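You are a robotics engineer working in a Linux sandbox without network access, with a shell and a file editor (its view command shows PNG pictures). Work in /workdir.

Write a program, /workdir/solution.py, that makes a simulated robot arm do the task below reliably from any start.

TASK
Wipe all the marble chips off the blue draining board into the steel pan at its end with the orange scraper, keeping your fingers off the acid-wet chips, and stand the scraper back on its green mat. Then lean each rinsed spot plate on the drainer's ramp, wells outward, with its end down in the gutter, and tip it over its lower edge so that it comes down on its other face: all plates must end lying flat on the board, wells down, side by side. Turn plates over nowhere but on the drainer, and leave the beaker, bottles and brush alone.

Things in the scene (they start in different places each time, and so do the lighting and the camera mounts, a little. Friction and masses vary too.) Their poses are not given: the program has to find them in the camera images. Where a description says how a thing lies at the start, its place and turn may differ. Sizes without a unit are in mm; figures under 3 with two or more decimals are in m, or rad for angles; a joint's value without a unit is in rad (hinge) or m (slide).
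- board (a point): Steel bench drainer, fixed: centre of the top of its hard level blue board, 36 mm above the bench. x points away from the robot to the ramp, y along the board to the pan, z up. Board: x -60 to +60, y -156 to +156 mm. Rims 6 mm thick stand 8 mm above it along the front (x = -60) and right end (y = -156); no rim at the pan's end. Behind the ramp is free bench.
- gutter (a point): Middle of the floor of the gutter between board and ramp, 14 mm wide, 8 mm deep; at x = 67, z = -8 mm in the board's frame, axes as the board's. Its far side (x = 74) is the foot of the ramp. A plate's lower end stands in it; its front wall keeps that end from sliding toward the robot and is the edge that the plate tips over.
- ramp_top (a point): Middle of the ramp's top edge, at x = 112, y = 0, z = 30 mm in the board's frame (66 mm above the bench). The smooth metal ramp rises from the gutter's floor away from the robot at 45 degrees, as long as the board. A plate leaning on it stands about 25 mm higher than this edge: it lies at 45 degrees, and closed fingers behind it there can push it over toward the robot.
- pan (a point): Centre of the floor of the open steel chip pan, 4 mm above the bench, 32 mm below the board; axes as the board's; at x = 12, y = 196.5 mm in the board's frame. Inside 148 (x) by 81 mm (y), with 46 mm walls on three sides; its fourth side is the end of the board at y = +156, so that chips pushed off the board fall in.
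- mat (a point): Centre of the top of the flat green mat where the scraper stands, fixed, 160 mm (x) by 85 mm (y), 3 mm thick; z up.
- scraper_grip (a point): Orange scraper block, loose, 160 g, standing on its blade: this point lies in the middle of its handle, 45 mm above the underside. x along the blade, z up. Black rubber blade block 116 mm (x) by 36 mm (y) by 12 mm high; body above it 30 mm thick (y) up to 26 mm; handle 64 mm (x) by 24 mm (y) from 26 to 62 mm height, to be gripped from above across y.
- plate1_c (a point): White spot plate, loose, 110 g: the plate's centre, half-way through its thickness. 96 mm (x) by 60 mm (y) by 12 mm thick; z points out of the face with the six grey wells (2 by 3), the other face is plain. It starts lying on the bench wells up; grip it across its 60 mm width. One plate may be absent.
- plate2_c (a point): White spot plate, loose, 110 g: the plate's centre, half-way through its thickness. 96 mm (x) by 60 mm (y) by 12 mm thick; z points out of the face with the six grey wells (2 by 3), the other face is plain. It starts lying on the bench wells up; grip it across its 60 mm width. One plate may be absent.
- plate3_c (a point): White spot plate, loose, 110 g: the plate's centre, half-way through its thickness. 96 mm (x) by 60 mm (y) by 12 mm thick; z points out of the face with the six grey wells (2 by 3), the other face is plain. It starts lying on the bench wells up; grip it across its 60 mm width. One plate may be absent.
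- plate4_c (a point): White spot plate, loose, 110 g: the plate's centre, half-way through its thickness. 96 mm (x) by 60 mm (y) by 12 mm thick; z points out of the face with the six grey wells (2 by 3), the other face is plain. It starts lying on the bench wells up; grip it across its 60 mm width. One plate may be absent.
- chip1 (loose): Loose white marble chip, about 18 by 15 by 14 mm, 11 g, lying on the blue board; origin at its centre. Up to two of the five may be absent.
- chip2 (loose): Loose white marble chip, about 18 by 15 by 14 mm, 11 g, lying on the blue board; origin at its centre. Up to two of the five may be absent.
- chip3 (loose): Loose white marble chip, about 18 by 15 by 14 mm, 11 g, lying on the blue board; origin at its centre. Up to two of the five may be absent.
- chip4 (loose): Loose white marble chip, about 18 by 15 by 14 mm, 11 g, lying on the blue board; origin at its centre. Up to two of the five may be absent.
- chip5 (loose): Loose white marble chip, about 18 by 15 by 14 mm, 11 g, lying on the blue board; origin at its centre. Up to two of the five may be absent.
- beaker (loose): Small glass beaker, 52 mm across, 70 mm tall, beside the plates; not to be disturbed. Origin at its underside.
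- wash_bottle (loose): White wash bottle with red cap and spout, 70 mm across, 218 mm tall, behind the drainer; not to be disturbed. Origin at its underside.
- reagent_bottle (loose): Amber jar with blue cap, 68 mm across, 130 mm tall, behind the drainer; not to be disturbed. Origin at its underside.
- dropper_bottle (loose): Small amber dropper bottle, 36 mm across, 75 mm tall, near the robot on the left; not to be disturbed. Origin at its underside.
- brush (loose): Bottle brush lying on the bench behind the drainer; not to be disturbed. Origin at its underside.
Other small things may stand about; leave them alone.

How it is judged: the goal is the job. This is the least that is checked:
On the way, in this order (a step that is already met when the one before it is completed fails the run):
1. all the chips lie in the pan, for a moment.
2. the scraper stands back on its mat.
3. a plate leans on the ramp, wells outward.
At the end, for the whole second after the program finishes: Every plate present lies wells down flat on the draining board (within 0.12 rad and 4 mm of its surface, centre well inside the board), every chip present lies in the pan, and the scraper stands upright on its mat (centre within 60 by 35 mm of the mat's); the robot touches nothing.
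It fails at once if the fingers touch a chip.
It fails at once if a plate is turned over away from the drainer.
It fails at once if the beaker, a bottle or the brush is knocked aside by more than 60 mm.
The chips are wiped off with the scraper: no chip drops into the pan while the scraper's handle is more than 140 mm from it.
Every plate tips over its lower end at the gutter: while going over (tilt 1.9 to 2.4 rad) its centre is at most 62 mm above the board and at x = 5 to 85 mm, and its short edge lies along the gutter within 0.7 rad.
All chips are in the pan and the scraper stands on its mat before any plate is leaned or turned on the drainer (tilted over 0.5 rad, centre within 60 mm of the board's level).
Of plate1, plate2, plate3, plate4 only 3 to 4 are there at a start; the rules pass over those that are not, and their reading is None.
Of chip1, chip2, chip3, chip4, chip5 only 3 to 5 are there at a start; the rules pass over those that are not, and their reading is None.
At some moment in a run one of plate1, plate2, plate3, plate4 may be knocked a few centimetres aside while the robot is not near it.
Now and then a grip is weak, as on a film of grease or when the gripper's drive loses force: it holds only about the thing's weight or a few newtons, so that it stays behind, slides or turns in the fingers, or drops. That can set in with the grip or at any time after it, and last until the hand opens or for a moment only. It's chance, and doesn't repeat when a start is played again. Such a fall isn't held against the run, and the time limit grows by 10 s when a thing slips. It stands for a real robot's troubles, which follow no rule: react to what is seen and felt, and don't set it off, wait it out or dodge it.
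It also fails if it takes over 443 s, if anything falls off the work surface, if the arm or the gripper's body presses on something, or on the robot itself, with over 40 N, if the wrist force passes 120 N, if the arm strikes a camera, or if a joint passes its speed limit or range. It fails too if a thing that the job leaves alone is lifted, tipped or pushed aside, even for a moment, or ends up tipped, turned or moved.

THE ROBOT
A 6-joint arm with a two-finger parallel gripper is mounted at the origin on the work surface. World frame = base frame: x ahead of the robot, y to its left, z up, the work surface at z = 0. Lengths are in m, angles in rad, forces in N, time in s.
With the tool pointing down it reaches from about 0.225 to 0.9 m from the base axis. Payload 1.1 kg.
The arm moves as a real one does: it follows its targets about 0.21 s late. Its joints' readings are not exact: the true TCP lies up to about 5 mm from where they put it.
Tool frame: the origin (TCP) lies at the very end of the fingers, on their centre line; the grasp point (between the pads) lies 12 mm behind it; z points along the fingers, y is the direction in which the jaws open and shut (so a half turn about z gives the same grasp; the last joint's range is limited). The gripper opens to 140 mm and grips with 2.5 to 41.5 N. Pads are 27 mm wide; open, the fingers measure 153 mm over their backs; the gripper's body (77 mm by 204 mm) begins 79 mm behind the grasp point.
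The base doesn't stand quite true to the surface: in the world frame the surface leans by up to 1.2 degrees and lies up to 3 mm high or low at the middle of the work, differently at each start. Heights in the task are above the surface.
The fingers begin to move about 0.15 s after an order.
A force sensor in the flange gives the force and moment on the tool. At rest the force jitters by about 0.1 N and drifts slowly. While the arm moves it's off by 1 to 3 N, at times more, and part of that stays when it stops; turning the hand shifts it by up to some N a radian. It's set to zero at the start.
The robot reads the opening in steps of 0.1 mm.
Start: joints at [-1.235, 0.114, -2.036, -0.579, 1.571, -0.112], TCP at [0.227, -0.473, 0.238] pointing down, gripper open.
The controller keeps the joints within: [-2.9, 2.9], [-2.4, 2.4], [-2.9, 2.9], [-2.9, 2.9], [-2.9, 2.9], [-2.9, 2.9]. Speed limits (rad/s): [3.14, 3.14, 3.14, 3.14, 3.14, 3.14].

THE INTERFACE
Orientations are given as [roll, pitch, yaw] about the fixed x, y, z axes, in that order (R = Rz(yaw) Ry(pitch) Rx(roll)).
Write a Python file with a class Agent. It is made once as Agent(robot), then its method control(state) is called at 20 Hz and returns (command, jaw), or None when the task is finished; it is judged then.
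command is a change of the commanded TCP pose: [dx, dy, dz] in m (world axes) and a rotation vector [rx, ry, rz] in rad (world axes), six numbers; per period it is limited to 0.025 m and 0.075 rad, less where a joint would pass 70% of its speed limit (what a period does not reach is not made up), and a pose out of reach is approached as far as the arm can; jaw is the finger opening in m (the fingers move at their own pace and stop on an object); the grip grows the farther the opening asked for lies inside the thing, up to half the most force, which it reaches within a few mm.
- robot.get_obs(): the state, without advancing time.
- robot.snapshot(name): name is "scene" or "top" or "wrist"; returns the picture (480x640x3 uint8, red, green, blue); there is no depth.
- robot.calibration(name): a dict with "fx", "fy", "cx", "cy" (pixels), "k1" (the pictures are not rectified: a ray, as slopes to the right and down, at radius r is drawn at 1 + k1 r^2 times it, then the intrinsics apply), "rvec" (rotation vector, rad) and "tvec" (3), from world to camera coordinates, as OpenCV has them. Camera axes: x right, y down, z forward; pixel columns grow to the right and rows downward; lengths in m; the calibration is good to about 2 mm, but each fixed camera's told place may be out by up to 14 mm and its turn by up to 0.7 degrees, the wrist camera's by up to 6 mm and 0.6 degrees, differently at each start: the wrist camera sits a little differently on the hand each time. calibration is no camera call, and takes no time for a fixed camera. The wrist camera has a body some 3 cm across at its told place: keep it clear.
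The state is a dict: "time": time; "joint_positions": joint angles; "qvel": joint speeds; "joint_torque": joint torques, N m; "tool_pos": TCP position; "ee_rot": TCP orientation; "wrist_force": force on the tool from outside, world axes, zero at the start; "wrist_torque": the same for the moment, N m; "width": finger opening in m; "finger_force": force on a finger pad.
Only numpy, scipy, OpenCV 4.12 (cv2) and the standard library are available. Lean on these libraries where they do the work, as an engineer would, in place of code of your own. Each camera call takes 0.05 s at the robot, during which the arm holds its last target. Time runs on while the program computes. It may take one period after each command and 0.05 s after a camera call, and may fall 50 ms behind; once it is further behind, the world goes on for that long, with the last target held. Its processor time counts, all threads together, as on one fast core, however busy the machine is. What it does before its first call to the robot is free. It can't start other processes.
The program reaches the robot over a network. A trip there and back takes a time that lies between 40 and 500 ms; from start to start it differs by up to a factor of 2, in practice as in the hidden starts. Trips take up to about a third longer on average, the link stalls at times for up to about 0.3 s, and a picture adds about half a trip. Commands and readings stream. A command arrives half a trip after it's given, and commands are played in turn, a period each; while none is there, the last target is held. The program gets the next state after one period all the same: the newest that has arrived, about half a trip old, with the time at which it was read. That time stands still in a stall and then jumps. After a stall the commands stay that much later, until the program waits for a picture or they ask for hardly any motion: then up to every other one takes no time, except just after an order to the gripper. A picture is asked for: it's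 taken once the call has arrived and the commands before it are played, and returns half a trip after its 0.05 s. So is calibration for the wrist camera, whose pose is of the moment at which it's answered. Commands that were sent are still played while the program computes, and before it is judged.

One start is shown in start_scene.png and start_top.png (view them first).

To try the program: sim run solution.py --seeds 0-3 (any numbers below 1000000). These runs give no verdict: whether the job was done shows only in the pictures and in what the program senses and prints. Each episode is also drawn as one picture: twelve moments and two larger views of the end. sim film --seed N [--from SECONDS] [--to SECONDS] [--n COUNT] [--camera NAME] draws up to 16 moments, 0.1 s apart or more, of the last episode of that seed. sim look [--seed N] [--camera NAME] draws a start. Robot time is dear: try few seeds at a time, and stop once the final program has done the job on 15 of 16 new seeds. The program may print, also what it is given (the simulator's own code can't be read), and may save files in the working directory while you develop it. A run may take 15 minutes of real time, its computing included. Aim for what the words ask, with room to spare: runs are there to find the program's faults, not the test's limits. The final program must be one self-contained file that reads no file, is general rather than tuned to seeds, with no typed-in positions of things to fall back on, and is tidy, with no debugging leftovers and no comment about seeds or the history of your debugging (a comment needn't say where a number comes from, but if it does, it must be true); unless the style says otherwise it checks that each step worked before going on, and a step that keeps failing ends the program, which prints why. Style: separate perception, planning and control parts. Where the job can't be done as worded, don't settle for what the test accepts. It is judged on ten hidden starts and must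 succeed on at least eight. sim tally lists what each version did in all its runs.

```bash
cd /workdir; ls -la; sim --help; nproc; python3 -V
```

View /workdir/start_scene.png

View /workdir/start_top.png

```text
total 884
drwxr-xr-x  3 agent agent   4096 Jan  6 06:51 .
drwxr-xr-x 23 root  root    4096 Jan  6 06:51 ..
drwxr-xr-x  2 agent agent   4096 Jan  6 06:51 pics
-rw-r--r--  1 agent agent 499800 Jan  1  1970 start_scene.png
-rw-r--r--  1 agent agent 385265 Jan  1  1970 start_top.png
usage: sim [-h] {run,look,film,tally} ...

positional arguments:
  {run,look,film,tally}

options:
  -h, --help            show this help message and exit
4
Python 3.13.15
```

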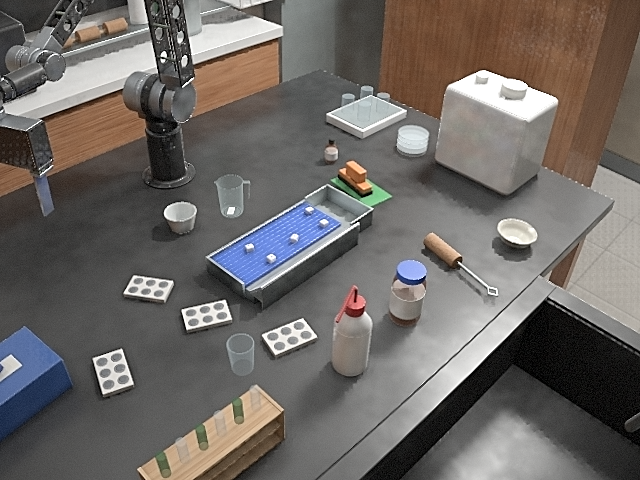

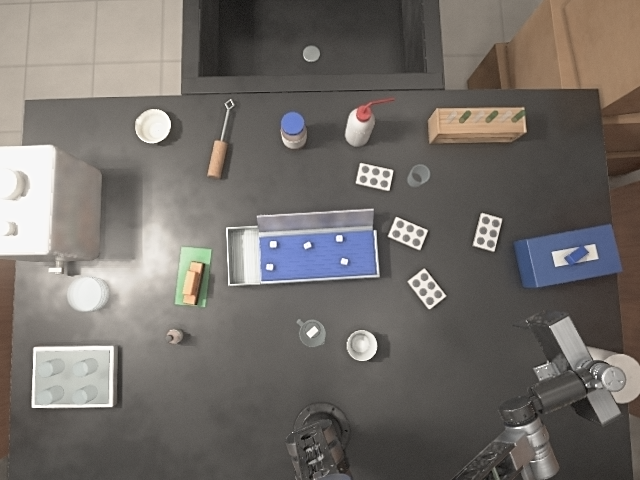

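```bash
cd /workdir; for c in run look film tally; do sim $c --help; done; ls pics; sim look --seed 1 --camera top; sim look --seed 2 --camera top; sim look --seed 3 --camera top;  sim look --seed 1 --camera wrist; ls pics; python3 -c "import cv2,scipy,numpy;print(cv2.__version__,scipy.__version__,numpy.__version__)"; pip list 2>/dev/null
```

```text
usage: sim run [-h] [--seeds SEEDS] [--film] program

positional arguments:
  program

options:
  -h, --help     show this help message and exit
  --seeds SEEDS
  --film
usage: sim look [-h] [--seed SEED] [--camera CAMERA]

options:
  -h, --help       show this help message and exit
  --seed SEED
  --camera CAMERA
usage: sim film [-h] [--seed SEED] [--from START] [--to STOP] [--n N]
                [--camera CAMERA]

options:
  -h, --help       show this help message and exit
  --seed SEED
  --from START
  --to STOP
  --n N
  --camera CAMERA
usage: sim tally [-h] [program]

positional arguments:
  program

options:
  -h, --help  show this help message and exit
picture: /workdir/pics/look_1.png
picture: /workdir/pics/look_2.png
picture: /workdir/pics/look_3.png
picture: /workdir/pics/look_4.png
look_1.png
look_2.png
look_3.png
look_4.png
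4.12.0 1.16.1 2.3.5
```

View /workdir/pics/look_1.png

View /workdir/pics/look_2.png

View /workdir/pics/look_3.png

View /workdir/pics/look_4.png

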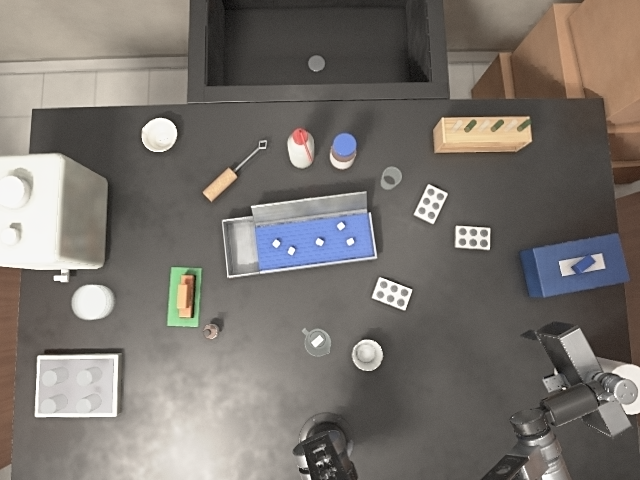

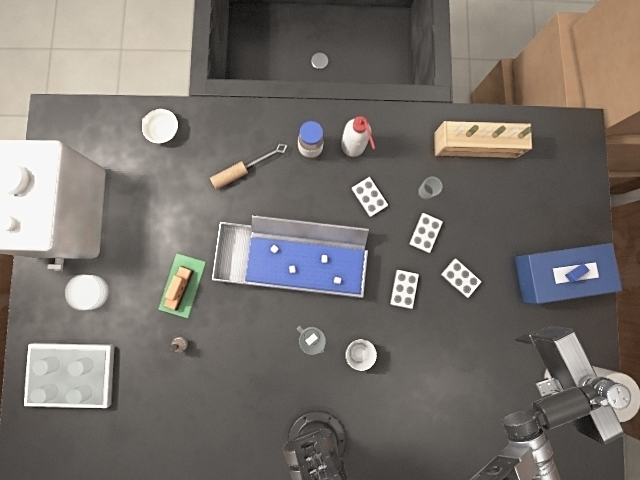

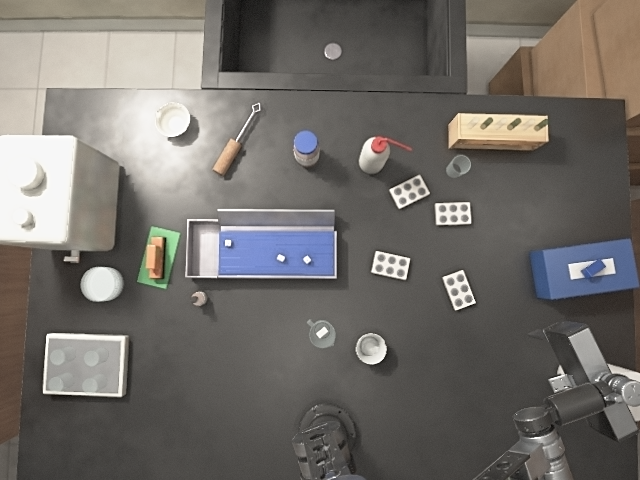

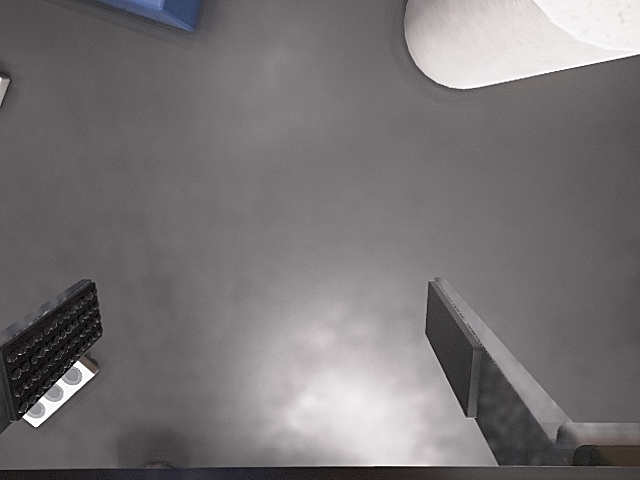

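```bash
mkdir -p /workdir/dev/d; cd /workdir; cat > dev/p1.py <<'E'
import numpy as np, cv2, pickle
from scipy.spatial.transform import Rotation as Ro
np.set_printoptions(precision=4,suppress=True,linewidth=160)
class Agent:
    def __init__(s,robot):
        s.r=robot; s.st=robot.get_obs(); print(s.st)
        for n in('scene','top','wrist'): print(n,robot.calibration(n))
        s.p=np.array(s.st['tool_pos']); s.R=Ro.from_euler('xyz',s.st['ee_rot']); s.g=s.run(); s.log=[]; s.shots=[]
    def control(s,st):
        s.st=st; c=next(s.g,None); s.log.append((st,s.p.copy(),s.R.as_rotvec()))
        if c is None: pickle.dump((s.log,s.shots),open('dev/d/p1.pkl','wb'))
        return c
    def move(s,p,R,T):
        p0=s.p.copy(); d=np.array(p)-p0; w=(R*s.R.inv()).as_rotvec(); n=int(T*20); a0=0
        for i in range(1,n+1):
            u=i/n; a=u*u*(3-2*u); s.p=s.p+d*(a-a0); s.R=Ro.from_rotvec(w*(a-a0))*s.R
            yield np.r_[d*(a-a0),w*(a-a0)],0.14
            a0=a
        for i in range(25): yield np.zeros(6),0.14
    def shot(s,n):
        im=s.r.snapshot(n); c=s.r.calibration(n); st=s.r.get_obs(); s.shots.append((n,im,c,st)); cv2.imwrite('dev/d/p1_%d.png'%(len(s.shots)-1),im[...,::-1])
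        print(n,st['time'],np.array(st['tool_pos']),s.p,np.array(st['joint_positions']),np.array(st['wrist_force']))
    def run(s):
        s.shot('top'); s.shot('scene'); s.shot('wrist')
        R0=s.R
        yield from s.move([.3,-.4,.3],R0,1.5)
        yield from s.move([.45,-.25,.3],Ro.from_euler('z',.6)*R0,2); s.shot('wrist')
        yield from s.move([.42,0.05,.3],Ro.from_euler('z',1.2)*R0,2.5); s.shot('wrist'); s.shot('scene')
E
sim run dev/p1.py --seeds 0
```

```text
seed 0: ran (14.54 s)
  peaks (forces smoothed over 0.04 s; joint_speed as a share of its limit): {'wrist_N': 0.25, 'joint_speed': 0.12}
  printed:
    {'time': 0.0, 'joint_positions': array([-1.235 ,  0.1138, -2.037 , -0.5778,  1.5708, -0.112 ]), 'qvel': array([ 0.0008, -0.0005, -0.0009, -0.0011, -0.0013, -0.0002]), 'joint_torque': array([ -0.0357, -14.3738,  10.3427,  -2.2078,  -0.0146,   0.0191]), 'tool_pos': array([ 0.2271, -0.4725,  0.2377]), 'ee_rot': array([-3.1413,  0.0022, -1.123 ]), 'wrist_force': array([0., 0., 0.]), 'wrist_torque': array([-0.0001, -0.0012,  0.0007]), 'finger_force': 0.0, 'width': 0.13968}
    scene {'fx': 593.9319559164635, 'fy': 593.9319559164635, 'cx': 312.18901947196264, 'cy': 244.64281094045327, 'k1': -0.16237436730342494, 'rvec': array([ 2.107 ,  0.8705, -0.4037]), 'tvec': array([-0.3959, -0.159 ,  1.6754])}
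    top {'fx': 442.26065701941405, 'fy': 442.26065701941405, 'cx': 314.3616955101541, 'cy': 236.8652396328935, 'k1': -0.035181945641779094, 'rvec': array([ 2.1434, -2.1727,  0.1142]), 'tvec': array([0.0216, 0.5468, 1.1525])}
    wrist {'fx': 432.74833282669874, 'fy': 432.74833282669874, 'cx': 319.12305096056895, 'cy': 232.54075049609472, 'k1': 0.014814375577334393, 'rvec': array([-0.6784,  2.9793,  0.4098]), 'tvec': array([-0.0196,  0.4685,  0.5576])}
    top 0.5417 [ 0.2271 -0.4725  0.2377] [ 0.2271 -0.4725  0.2377] [-1.235   0.1138 -2.037  -0.5778  1.5708 -0.112 ] [-0.0372 -0.0033 -0.007 ]
    scene 0.9333 [ 0.2271 -0.4725  0.2377] [ 0.2271 -0.4725  0.2377] [-1.235   0.1138 -2.037  -0.5777  1.5708 -0.112 ] [-0.0186  0.0435 -0.1924]
    wrist 1.5917 [ 0.2271 -0.4725  0.2377] [ 0.2271 -0.4725  0.2377] [-1.235   0.1138 -2.037  -0.5778  1.5708 -0.112 ] [ 0.0963 -0.1135  0.0712]
    wrist 8.275 [ 0.4502 -0.2507  0.3007] [ 0.45 -0.25  0.3 ] [-0.6222  0.0187 -1.9531 -0.4007  1.5708 -0.0992] [-5.5166 -0.3062 -0.5211]
    wrist 12.7083 [0.4202 0.0493 0.3008] [0.42 0.05 0.3 ] [-0.0224 -0.2041 -2.1503 -0.3754  1.5708 -0.0994] [-9.3544 -4.1493 -0.597 ]
    scene 13.1083 [0.4202 0.0493 0.3008] [0.42 0.05 0.3 ] [-0.0224 -0.2041 -2.1503 -0.3754  1.5708 -0.0994] [-9.3644 -4.1452 -0.7121]
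seed 0 drawn, picture: /workdir/pics/film_1_0.png
1 run
```

```bash
cd /workdir; cat > dev/a1.py <<'E'
import pickle,numpy as np,cv2
from scipy.spatial.transform import Rotation as Ro
np.set_printoptions(precision=4,suppress=True,linewidth=170)
log,shots=pickle.load(open('dev/d/p1.pkl','rb'))
for n,im,c,st in shots:
    Rc=Ro.from_rotvec(c['rvec']).as_matrix().T; pc=-Rc@c['tvec']
    if n=='wrist':
        R=Ro.from_euler('xyz',st['ee_rot']).as_matrix(); print(R.T@(pc-st['tool_pos'])); print(R.T@Rc)
    else: print(n,pc)
for st,p,r in log[::3]: print('%.2f'%st['time'],st['tool_pos']-p,st['wrist_force'],st['wrist_torque'],st['ee_rot'])
cv2.imwrite('dev/d/m.png',np.vstack([np.hstack([shots[i][1] for i in(2,3)]),np.hstack([shots[i][1] for i in(4,5)])])[...,::-1])
E
python3 dev/a1.py
```

View /workdir/dev/d/m.png

```text
top [0.4115 0.0045 1.2076]
scene [ 1.262  -0.7292  0.9298]
[ 0.0769  0.0206 -0.1731]
[[-0.0003 -0.9636 -0.2675]
 [ 1.      0.0002 -0.0015]
 [ 0.0015 -0.2675  0.9636]]
[ 0.0769  0.0206 -0.1731]
[[-0.0003 -0.9636 -0.2674]
 [ 1.      0.0001 -0.0015]
 [ 0.0015 -0.2674  0.9636]]
[ 0.0769  0.0206 -0.1731]
[[-0.0003 -0.9636 -0.2674]
 [ 1.      0.0002 -0.0016]
 [ 0.0015 -0.2674  0.9636]]
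scene [ 1.262  -0.7292  0.9298]
0.12 [-0.0002 -0.0002 -0.0002] [ 0.0583 -0.0813  0.0643] [ 0.0112 -0.0148 -0.0029] [-3.1413  0.0022 -1.123 ]
1.76 [-0.0035 -0.0035 -0.003 ] [ 0.1592 -0.2323  0.0014] [ 0.0064 -0.0017 -0.0041] [-3.1413  0.0022 -1.123 ]
1.90 [-0.0101 -0.01   -0.0086] [ 0.1708  0.1495 -0.0219] [ 0.     -0.0077 -0.0055] [-3.1413  0.0022 -1.123 ]
2.06 [-0.0188 -0.0187 -0.0157] [-0.0458  0.0497 -0.3896] [0.0039 0.0024 0.0094] [-3.1414  0.0014 -1.1236]
2.21 [-0.0266 -0.0263 -0.0224] [-1.4932  0.2782 -0.4879] [0.0022 0.0502 0.0043] [-3.1414  0.0018 -1.1241]
2.36 [-0.0316 -0.0319 -0.0265] [-0.7145 -0.0101 -1.1551] [-0.0127  0.0312 -0.011 ] [-3.1415  0.0008 -1.1236]
2.51 [-0.0342 -0.0349 -0.0287] [-0.8943 -0.7625 -1.0702] [-0.0182  0.0319 -0.0153] [-3.1416  0.0002 -1.1231]
2.66 [-0.034  -0.0349 -0.0286] [-0.4749 -0.0663 -0.481 ] [-0.0082  0.0331  0.0078] [-3.1416 -0.     -1.1229]
2.79 [-0.032  -0.0331 -0.0269] [-0.1893  0.2748 -0.7227] [0.0076 0.0109 0.0037] [ 3.1416 -0.0002 -1.1227]
2.96 [-0.0248 -0.026  -0.0207] [-0.4688  0.0755  0.1518] [-0.0082  0.0061 -0.0049] [-3.1416 -0.0003 -1.1227]
3.11 [-0.0161 -0.0173 -0.0133] [ 0.346   0.6695 -0.5393] [-0.0104  0.0021  0.0202] [-3.1416 -0.0003 -1.1226]
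3.26 [-0.0081 -0.0094 -0.0065] [ 0.0819  0.323  -0.0496] [ 0.0047  0.0009 -0.0077] [-3.1415 -0.0003 -1.1226]
3.40 [-0.0031 -0.0042 -0.0021] [-0.8076 -0.0646  0.0336] [-0.0036  0.0281 -0.0056] [-3.1416 -0.0002 -1.1226]
3.56 [-0.0006 -0.0017 -0.0001] [-0.6525  0.0907 -0.3983] [-0.0017  0.0192 -0.001 ] [-3.1416  0.0001 -1.1228]
3.71 [-0.0001 -0.001   0.0003] [-0.6601 -0.031  -0.7829] [ 0.0066  0.033  -0.0153] [ 3.1415  0.0005 -1.1232]
3.86 [ 0.0001 -0.0008  0.0005] [-0.6599 -0.1437 -0.5438] [-0.0075  0.0287  0.0145] [ 3.1416  0.0004 -1.1233]
3.98 [ 0.0001 -0.0008  0.0006] [-0.6703 -0.031  -0.5612] [ 0.0047  0.0099 -0.0079] [ 3.1416  0.0003 -1.1232]
4.16 [ 0.0002 -0.0007  0.0007] [-0.6921 -0.1599 -0.5313] [ 0.0169  0.0367 -0.0007] [ 3.1416  0.0002 -1.1231]
4.31 [ 0.0002 -0.0007  0.0007] [-0.5268  0.0958 -0.8474] [-0.0119  0.034   0.003 ] [ 3.1416  0.0001 -1.123 ]
4.46 [-0.0022 -0.0031  0.0007] [-0.632   0.0842 -0.5907] [ 0.0119  0.0211 -0.0086] [ 3.1416  0.0001 -1.123 ]
4.59 [-0.0089 -0.0098  0.0007] [-0.4918  0.1809 -0.7213] [0.0032 0.0315 0.005 ] [-3.1416  0.0001 -1.123 ]
4.75 [-0.019  -0.02    0.0008] [-0.6696 -0.2823 -0.451 ] [-0.0125  0.0401 -0.0038] [ 3.1416  0.0001 -1.1227]
4.90 [-0.0302 -0.0316  0.0011] [-0.5859 -0.2258 -0.5017] [-0.0098  0.0507  0.0128] [-3.1415 -0.0006 -1.1163]
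5.05 [-0.0399 -0.0419  0.0016] [-0.7315 -0.4826 -0.2167] [-0.0174  0.0243  0.0018] [-3.1415 -0.0017 -1.0954]
5.21 [-0.0471 -0.0486  0.0011] [-1.1456 -0.8622 -0.5172] [-0.0203  0.0475  0.0011] [-3.1416 -0.0007 -1.058 ]
5.35 [-0.0527 -0.0541  0.0009] [-1.3993  0.0397  0.7275] [0.0039 0.0575 0.0079] [-3.1416 -0.0002 -1.0133]
5.50 [-0.0552 -0.0566  0.0009] [-2.6187 -0.4802 -0.3956] [0.0115 0.0793 0.0005] [-3.1416 -0.0001 -0.957 ]
5.66 [-0.0543 -0.0555  0.0008] [-1.9489  0.0557  0.0863] [-0.0197  0.0755  0.0142] [ 3.1416 -0.0001 -0.8909]
5.81 [-0.0522 -0.0522  0.0006] [-2.7625  0.2783 -0.0982] [0.0334 0.1011 0.0057] [-3.1416  0.0005 -0.8249]
5.95 [-0.0479 -0.0478  0.0005] [-2.4826 -0.081   0.2343] [0.0015 0.1131 0.013 ] [-3.1416  0.0007 -0.7625]
6.11 [-0.0392 -0.0392  0.0005] [-4.1059  0.1485  0.0673] [0.0255 0.1634 0.0443] [-3.1415  0.0007 -0.6956]
6.26 [-0.0286 -0.0291  0.0006] [-5.363  -0.7381 -0.1959] [0.0015 0.1589 0.0217] [-3.1415  0.0006 -0.6386]
6.41 [-0.0167 -0.0176  0.0006] [-5.1816 -0.5212 -0.2685] [-0.0137  0.1733  0.0118] [-3.1415  0.0007 -0.5906]
6.56 [-0.0076 -0.0086  0.0006] [-6.3052 -1.2033 -0.5445] [0.0025 0.1658 0.0247] [-3.1415  0.0006 -0.5546]
6.71 [-0.0024 -0.0033  0.0006] [-4.8615 -0.07   -0.1671] [0.0115 0.1696 0.0261] [-3.1415  0.0005 -0.5335]
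6.84 [-0.0006 -0.0016  0.0007] [-5.8439 -0.4866 -0.5478] [-0.0313  0.2061  0.0548] [-3.1415  0.0004 -0.5264]
7.01 [-0.0001 -0.001   0.0007] [-5.9627 -0.5734 -0.2255] [-0.0287  0.1914  0.0347] [-3.1416  0.0002 -0.5241]
7.16 [ 0.0001 -0.0009  0.0007] [-5.9584 -0.2708 -0.0913] [-0.0034  0.2116  0.0392] [-3.1416  0.0003 -0.5235]
7.29 [ 0.0001 -0.0008  0.0007] [-5.9931 -0.1785 -0.4703] [-0.0165  0.1963  0.0422] [-3.1416  0.0002 -0.5232]
7.45 [ 0.0002 -0.0007  0.0007] [-5.6914 -0.5652 -0.3082] [-0.0362  0.2031  0.027 ] [-3.1416  0.0002 -0.5231]
7.61 [ 0.0002 -0.0011  0.0007] [-5.695  -0.4015 -0.3901] [-0.0067  0.196   0.0362] [-3.1416  0.0003 -0.523 ]
8.43 [ 0.0008 -0.0061  0.0007] [-5.7148 -0.4867 -0.3621] [-0.0002  0.1889  0.0345] [-3.1416  0.0003 -0.523 ]
8.58 [ 0.0019 -0.0167  0.0007] [-5.6259 -0.2886 -0.4944] [-0.02    0.2042  0.0341] [-3.1416  0.0001 -0.523 ]
8.73 [ 0.0037 -0.0314  0.0008] [-5.1812 -0.5998 -0.2849] [-0.0181  0.1935  0.0173] [-3.1416  0.     -0.5214]
8.88 [ 0.0054 -0.0466  0.0008] [-5.6063 -0.7804 -0.6181] [-0.0363  0.1784  0.0297] [-3.1416  0.     -0.5132]
9.03 [ 0.0064 -0.0596  0.0007] [-5.6997 -1.9404  0.6581] [-0.0634  0.1839  0.0304] [-3.1416  0.0002 -0.4955]
9.18 [ 0.0075 -0.0713  0.0009] [-5.7634 -1.1674  0.0954] [-0.0356  0.2026  0.0416] [-3.1416 -0.0002 -0.4699]
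9.33 [ 0.0085 -0.0787  0.001 ] [-5.4144 -1.2516 -0.734 ] [-0.0532  0.1859  0.0288] [ 3.1415 -0.001  -0.4327]
9.45 [ 0.0097 -0.0895  0.0012] [-6.1082 -1.3846  0.4312] [-0.0434  0.1992  0.0317] [ 3.1414 -0.0017 -0.4005]
9.63 [ 0.0095 -0.0876  0.001 ] [-5.9795 -2.0765  0.021 ] [-0.0344  0.2448  0.0387] [ 3.1415 -0.0007 -0.3434]
9.78 [ 0.0096 -0.0888  0.001 ] [-7.192  -1.9719 -0.243 ] [-0.0732  0.237   0.0473] [ 3.1415 -0.0007 -0.2936]
9.93 [ 0.0095 -0.0876  0.001 ] [-8.4663 -1.7012 -0.8408] [-0.085   0.2742  0.0516] [ 3.1415 -0.0007 -0.2421]
10.08 [ 0.0091 -0.0833  0.001 ] [-7.5773 -1.5127 -0.1064] [-0.0642  0.2664  0.0608] [ 3.1415 -0.0008 -0.188 ]
10.22 [ 0.0086 -0.079   0.001 ] [-8.8734 -2.4988 -0.4027] [-0.0975  0.2695  0.0629] [ 3.1415 -0.0009 -0.1414]
10.38 [ 0.0073 -0.0664  0.001 ] [-8.6998 -2.9135 -0.8047] [-0.0935  0.2978  0.0712] [ 3.1415 -0.001  -0.0856]
10.53 [ 0.0061 -0.0553  0.001 ] [-8.9642 -3.7602  0.2348] [-0.1212  0.3169  0.0725] [ 3.1415 -0.0009 -0.0421]
10.68 [ 0.0043 -0.039   0.001 ] [-8.2808 -3.6118  0.7823] [-0.0965  0.2905  0.0807] [ 3.1415 -0.0009  0.0006]
10.82 [ 0.0027 -0.0238  0.0009] [-9.3481 -4.617  -0.1609] [-0.1075  0.3089  0.0746] [ 3.1416 -0.0004  0.0314]
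10.98 [ 0.0014 -0.011   0.0008] [-8.8698 -4.1554 -0.4862] [-0.1272  0.3081  0.0816] [-3.1416 -0.0001  0.0567]
11.13 [ 0.0007 -0.0041  0.0007] [-9.6806 -4.4616 -0.253 ] [-0.1187  0.3288  0.0813] [-3.1416  0.0001  0.0704]
11.28 [ 0.0004 -0.0018  0.0007] [-10.1491  -4.2655  -0.5293] [-0.1392  0.3353  0.0767] [-3.1416  0.0001  0.0749]
11.43 [ 0.0003 -0.0011  0.0007] [-9.6687 -4.0223 -0.652 ] [-0.1502  0.328   0.057 ] [-3.1416  0.0002  0.0762]
11.57 [ 0.0003 -0.0009  0.0007] [-9.7152 -4.0682 -0.5543] [-0.1473  0.3316  0.0732] [-3.1416  0.0001  0.0765]
11.73 [ 0.0003 -0.0008  0.0007] [-9.425  -4.1677 -0.5437] [-0.1461  0.3113  0.0795] [-3.1416  0.0002  0.0768]
11.88 [ 0.0003 -0.0008  0.0007] [-9.6262 -4.2238 -0.5766] [-0.1332  0.3265  0.0815] [-3.1416  0.0002  0.0769]
12.03 [ 0.0003 -0.0007  0.0008] [-9.573  -4.3716 -0.7323] [-0.1416  0.334   0.0706] [-3.1416  0.      0.077 ]
```

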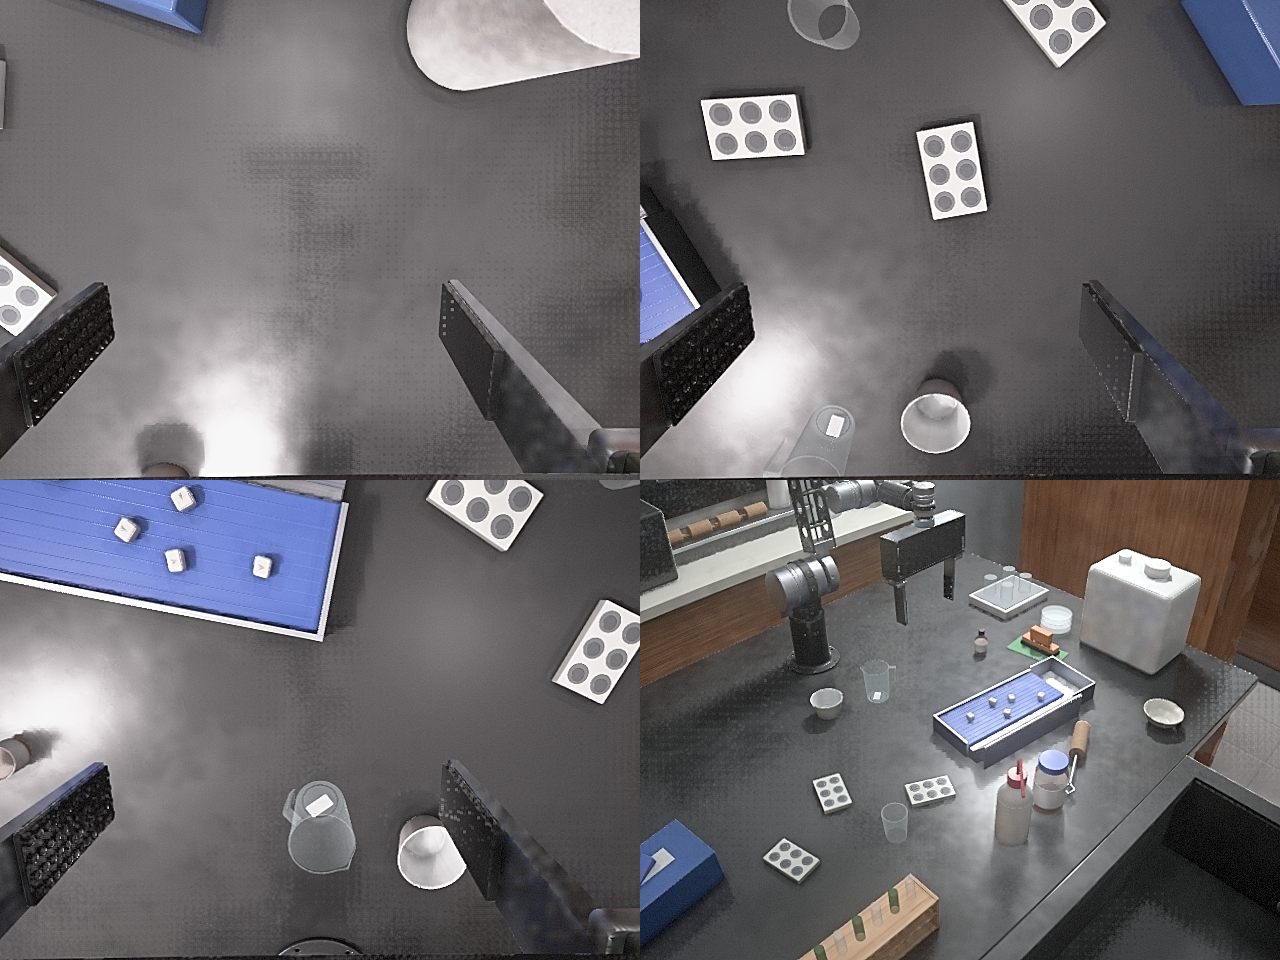

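```bash
cd /workdir; for s in $(seq 10 33); do sim look --seed $s --camera top; done | awk '{print $2}' > dev/looks.txt; python3 - <<'E'
import cv2,numpy as np
f=[l.strip() for l in open('dev/looks.txt')]
ims=[cv2.resize(cv2.imread(x)[80:380,130:560],None,fx=1.15,fy=1.15,interpolation=cv2.INTER_CUBIC) for x in f]
for k in range(2):
    cv2.imwrite('dev/d/m%d.png'%k,np.vstack([np.hstack(ims[k*12+r*3:k*12+r*3+3]) for r in range(4)]))
E
```

View /workdir/dev/d/m0.png

View /workdir/dev/d/m1.png

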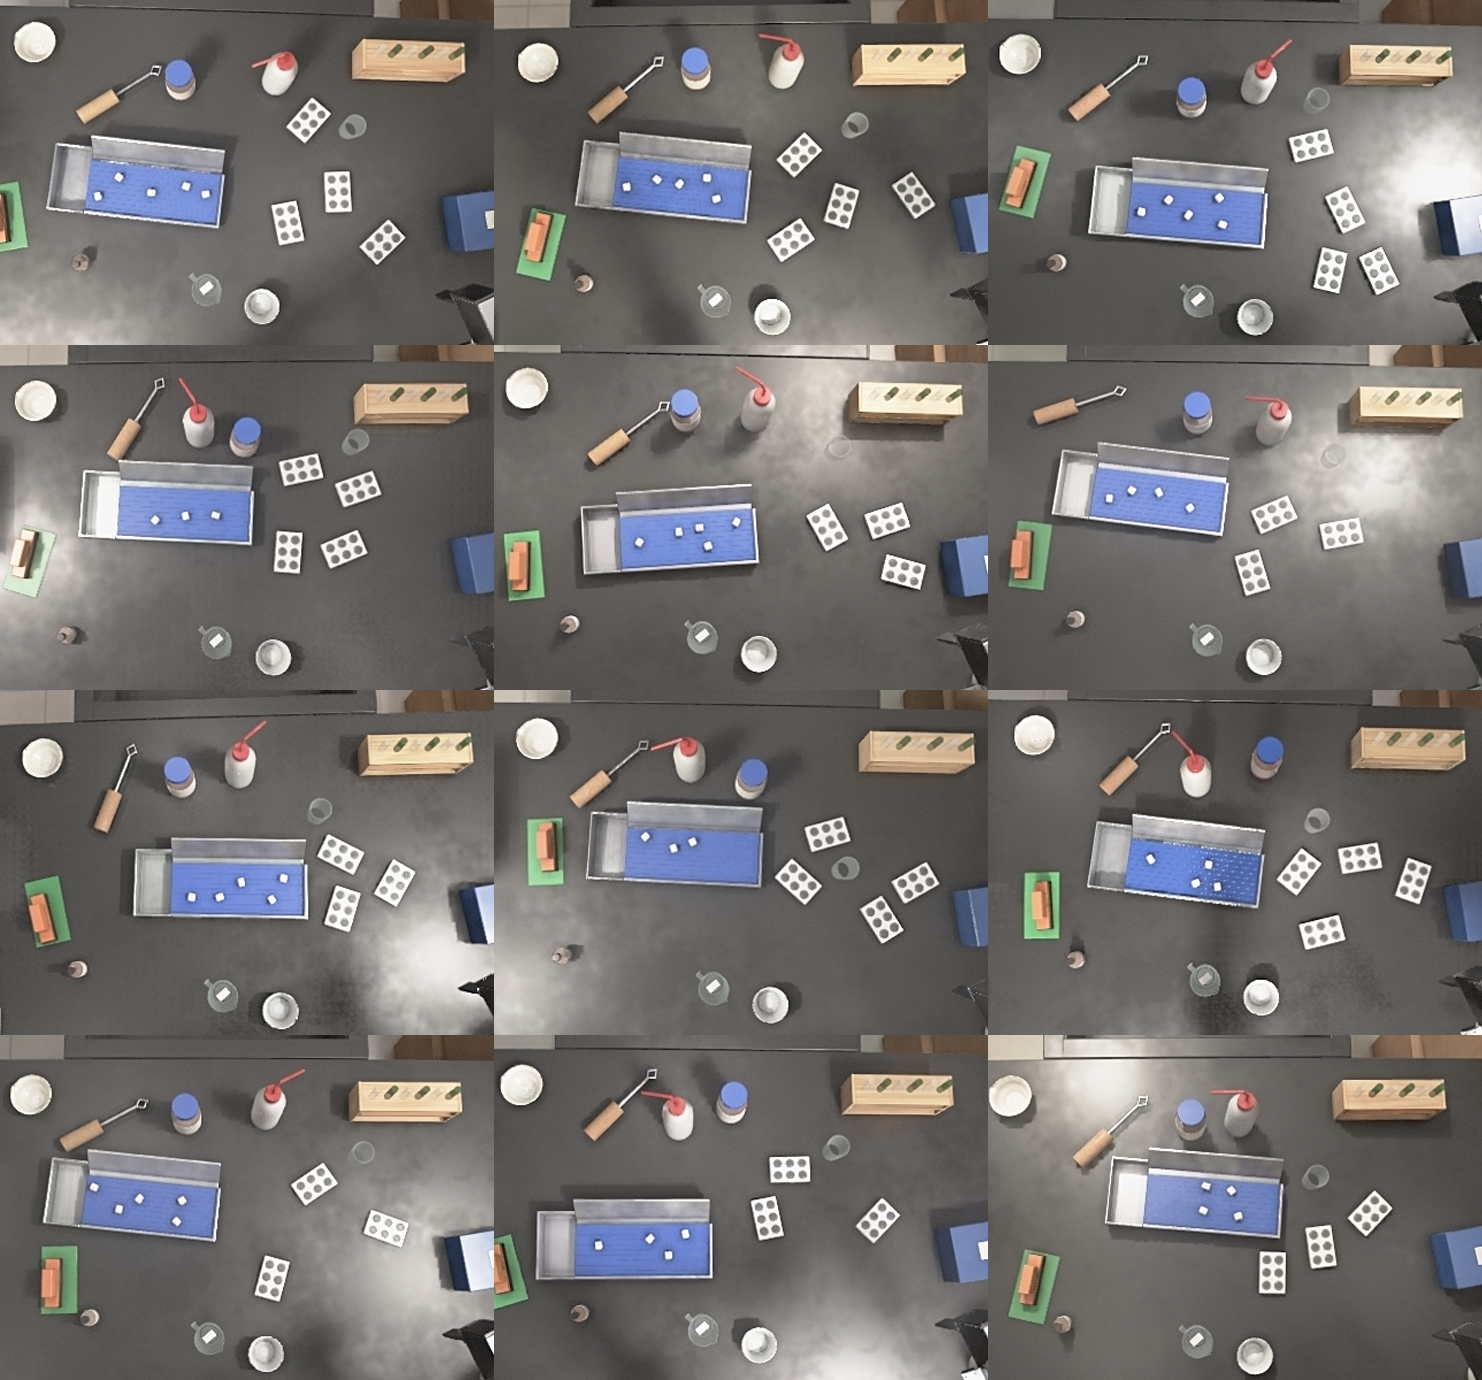

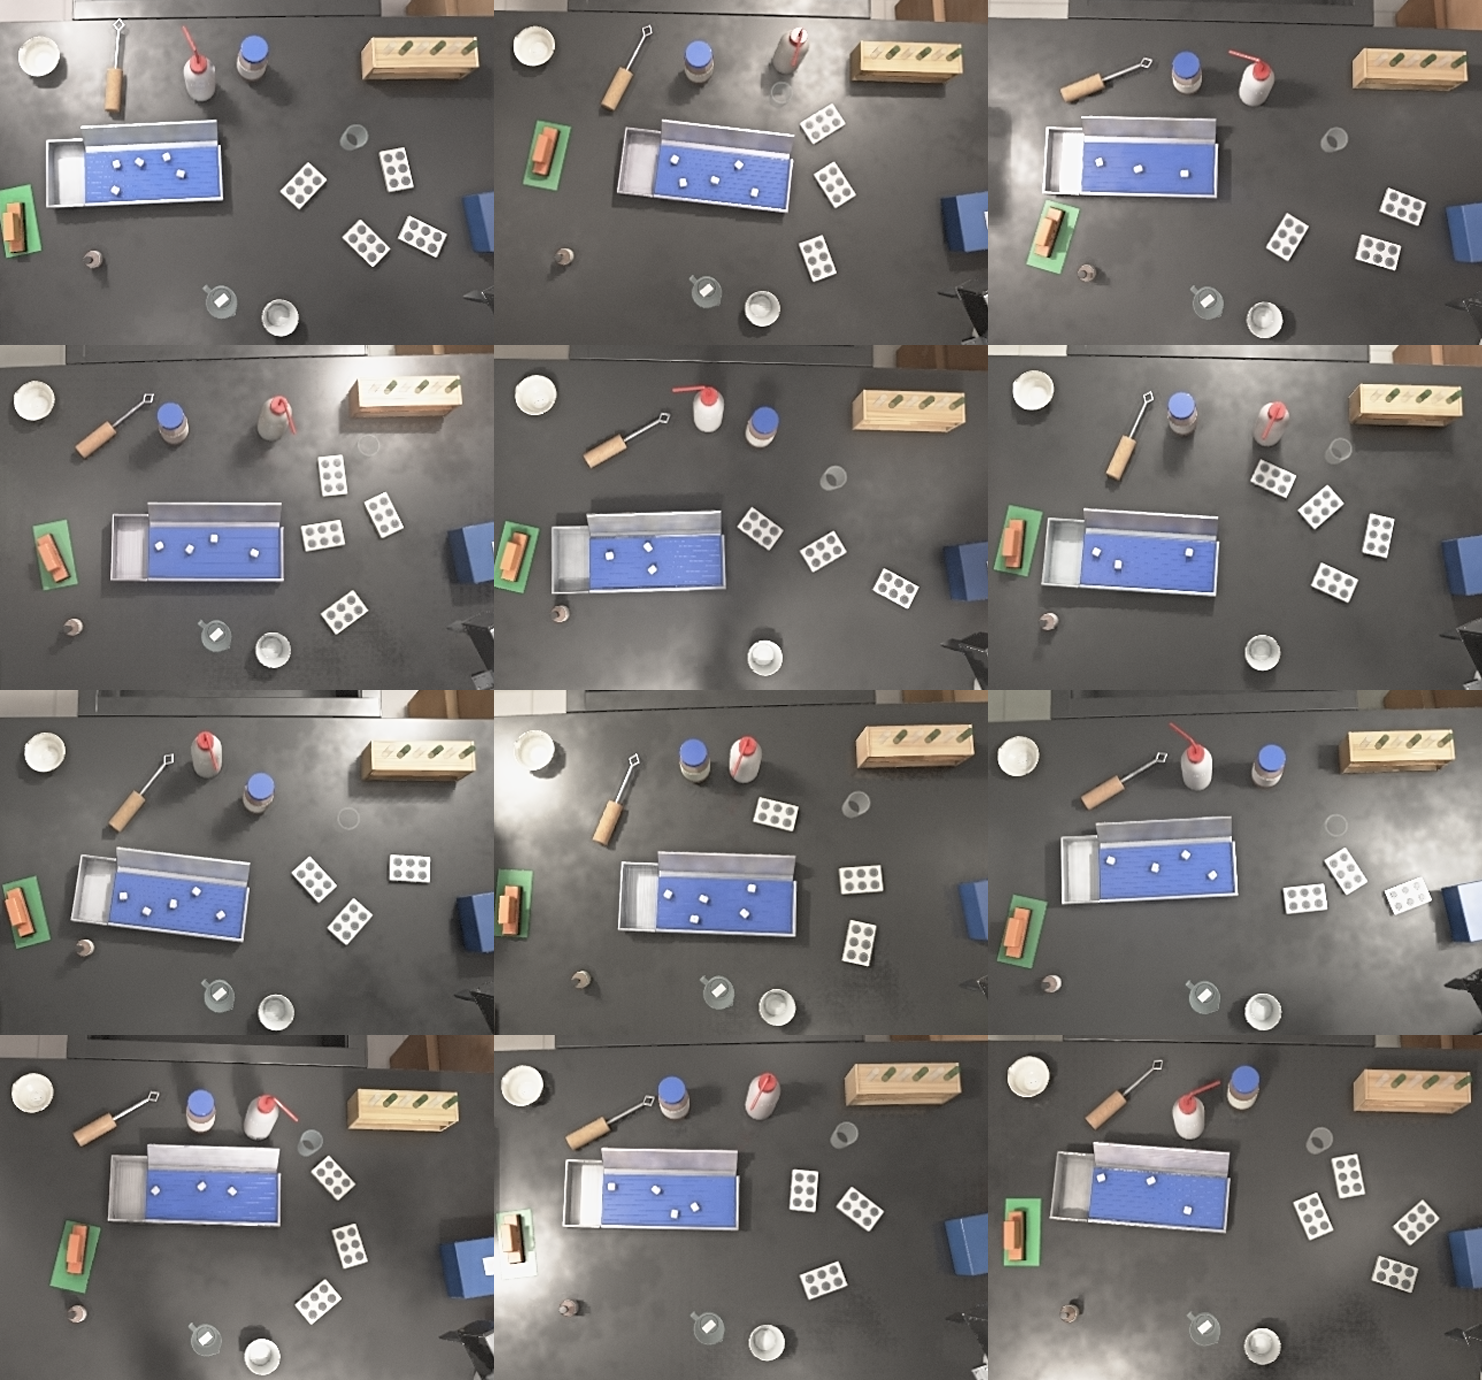

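```bash
cd /workdir; time (for s in $(seq 34 89); do sim look --seed $s --camera top; done | awk '{print $2}' >> dev/looks.txt); cat > dev/a2.py <<'E'
import cv2,numpy as np
from scipy.spatial.transform import Rotation as Ro
R=Ro.from_rotvec([2.1434,-2.1727,.1142]).as_matrix();t=np.array([.0216,.5468,1.1525]);C=-R.T@t
def bp(uv,z):
    uv=np.atleast_2d(uv).astype(float); d=(uv-[314.4,236.9])/442.3; d=d*(1+.035*(d**2).sum(1,keepdims=True)); d=np.c_[d,np.ones(len(d))]@R
    return (C+d*((z-C[2])/d[:,2:]))[:,:2]
for i,f in enumerate(l.strip() for l in open('dev/looks.txt')):
    im=cv2.imread(f);h=cv2.cvtColor(im,cv2.COLOR_BGR2HSV)
    m=cv2.inRange(h,(105,90,90),(125,255,255)); m[:,480:]=0
    cs=sorted(cv2.findContours(m,0,1)[0],key=cv2.contourArea)[::-1]
    (cx,cy),(a,b),an=cv2.minAreaRect((bp(cs[0][:,0],.036)*1000).astype('f4'))
    if a>b: an+=90
    an=np.radians((an+90)%180-90); Q=np.array([[np.cos(an),np.sin(an)],[-np.sin(an),np.cos(an)]])
    loc=lambda p:(p*1000-[cx,cy])@Q.T
    jar=loc(bp(cs[1][:,0].mean(0),.13))[0]
    r=cv2.inRange(h,(0,120,120),(5,255,255))|cv2.inRange(h,(174,120,120),(180,255,255)); r[:,430:]=0;r[220:]=0;r[:,:260]=0
    d=cv2.distanceTransform(r,2,5); v,u=np.unravel_index(d.argmax(),d.shape)
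    w=loc(bp([u,v],.175))[0]; sp=loc(bp(np.argwhere(r)[:,::-1],.21))
    print(i+10,'board %.0f %.0f %.2f (%.0f %.0f)'%(cx,cy,an,min(a,b),max(a,b)),'jar',jar.round(),'wash',w.round(),'spout minx %.0f'%sp[:,0].min())
E
python3 dev/a2.py; sim look --seed 33 --camera scene;  sim look --seed 27 --camera scene
```

```text
10 board 521 152 -0.12 (116 303) jar [260. -37.] wash [ 294. -262.] spout minx 268
11 board 529 75 -0.12 (113 302) jar [277.  -2.] wash [ 302. -212.] spout minx 271
12 board 471 27 -0.10 (116 307) jar [263.  29.] wash [ 309. -122.] spout minx 279
13 board 576 78 -0.06 (114 299) jar [ 177. -131.] wash [195. -24.] spout minx 171
14 board 516 59 0.05 (115 305) jar [292. -14.] wash [ 286. -185.] spout minx 248
15 board 609 112 -0.14 (112 301) jar [202. -68.] wash [ 207. -245.] spout minx 169
16 board 503 -42 -0.03 (115 305) jar [249. 137.] wash [282.   1.] spout minx 250
17 board 582 46 -0.06 (116 307) jar [ 178. -127.] wash [214.  17.] spout minx 182
18 board 546 32 -0.14 (119 305) jar [ 278. -136.] wash [209.  21.] spout minx 187
19 board 570 160 -0.12 (112 303) jar [217. -65.] wash [ 251. -250.] spout minx 218
20 board 470 164 -0.01 (114 306) jar [ 333. -210.] wash [299. -86.] spout minx 274
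21 board 571 -32 -0.10 (110 267) jar [31. 70.] wash [205. -34.] spout minx 175
22 board 563 155 0.03 (116 308) jar [ 254. -245.] wash [ 220. -122.] spout minx 183
23 board 555 -22 -0.13 (112 303) jar [254.  84.] wash [ 285. -124.] spout minx 266
24 board 578 133 -0.04 (114 299) jar [217. -83.] wash [ 193. -243.] spout minx 162
25 board 483 11 -0.03 (111 297) jar [295. 100.] wash [ 314. -138.] spout minx 274
26 board 463 132 0.02 (114 300) jar [ 300. -254.] wash [ 341. -132.] spout minx 313
27 board 462 135 -0.08 (114 302) jar [334. -50.] wash [ 323. -259.] spout minx 300
28 board 468 95 -0.14 (113 301) jar [ 275. -152.] wash [345. -24.] spout minx 315
29 board 467 -28 -0.05 (117 307) jar [325.  82.] wash [327. -32.] spout minx 297
30 board 548 93 0.04 (115 305) jar [ 224. -246.] wash [231. -81.] spout minx 199
31 board 592 16 -0.05 (112 304) jar [191.  30.] wash [ 183. -112.] spout minx 151
32 board 584 98 -0.04 (115 302) jar [232.  -4.] wash [ 236. -216.] spout minx 203
33 board 588 113 -0.10 (117 310) jar [ 269. -178.] wash [185. -58.] spout minx 159
34 board 564 140 0.00 (113 299) jar [ 229. -262.] wash [203. -66.] spout minx 174
35 board 582 13 0.11 (116 310) jar [183. -40.] wash [ 206. -159.] spout minx 175
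picture: /workdir/pics/look_85.png
picture: /workdir/pics/look_86.png

real	1m59.398s
user	0m1.294s
sys	0m0.351s
Traceback (most recent call last):
  File "/workdir/dev/a2.py", line 15, in <module>
    jar=loc(bp(cs[1][:,0].mean(0),.13))[0]
               ~~^^^
IndexError: list index out of range
```

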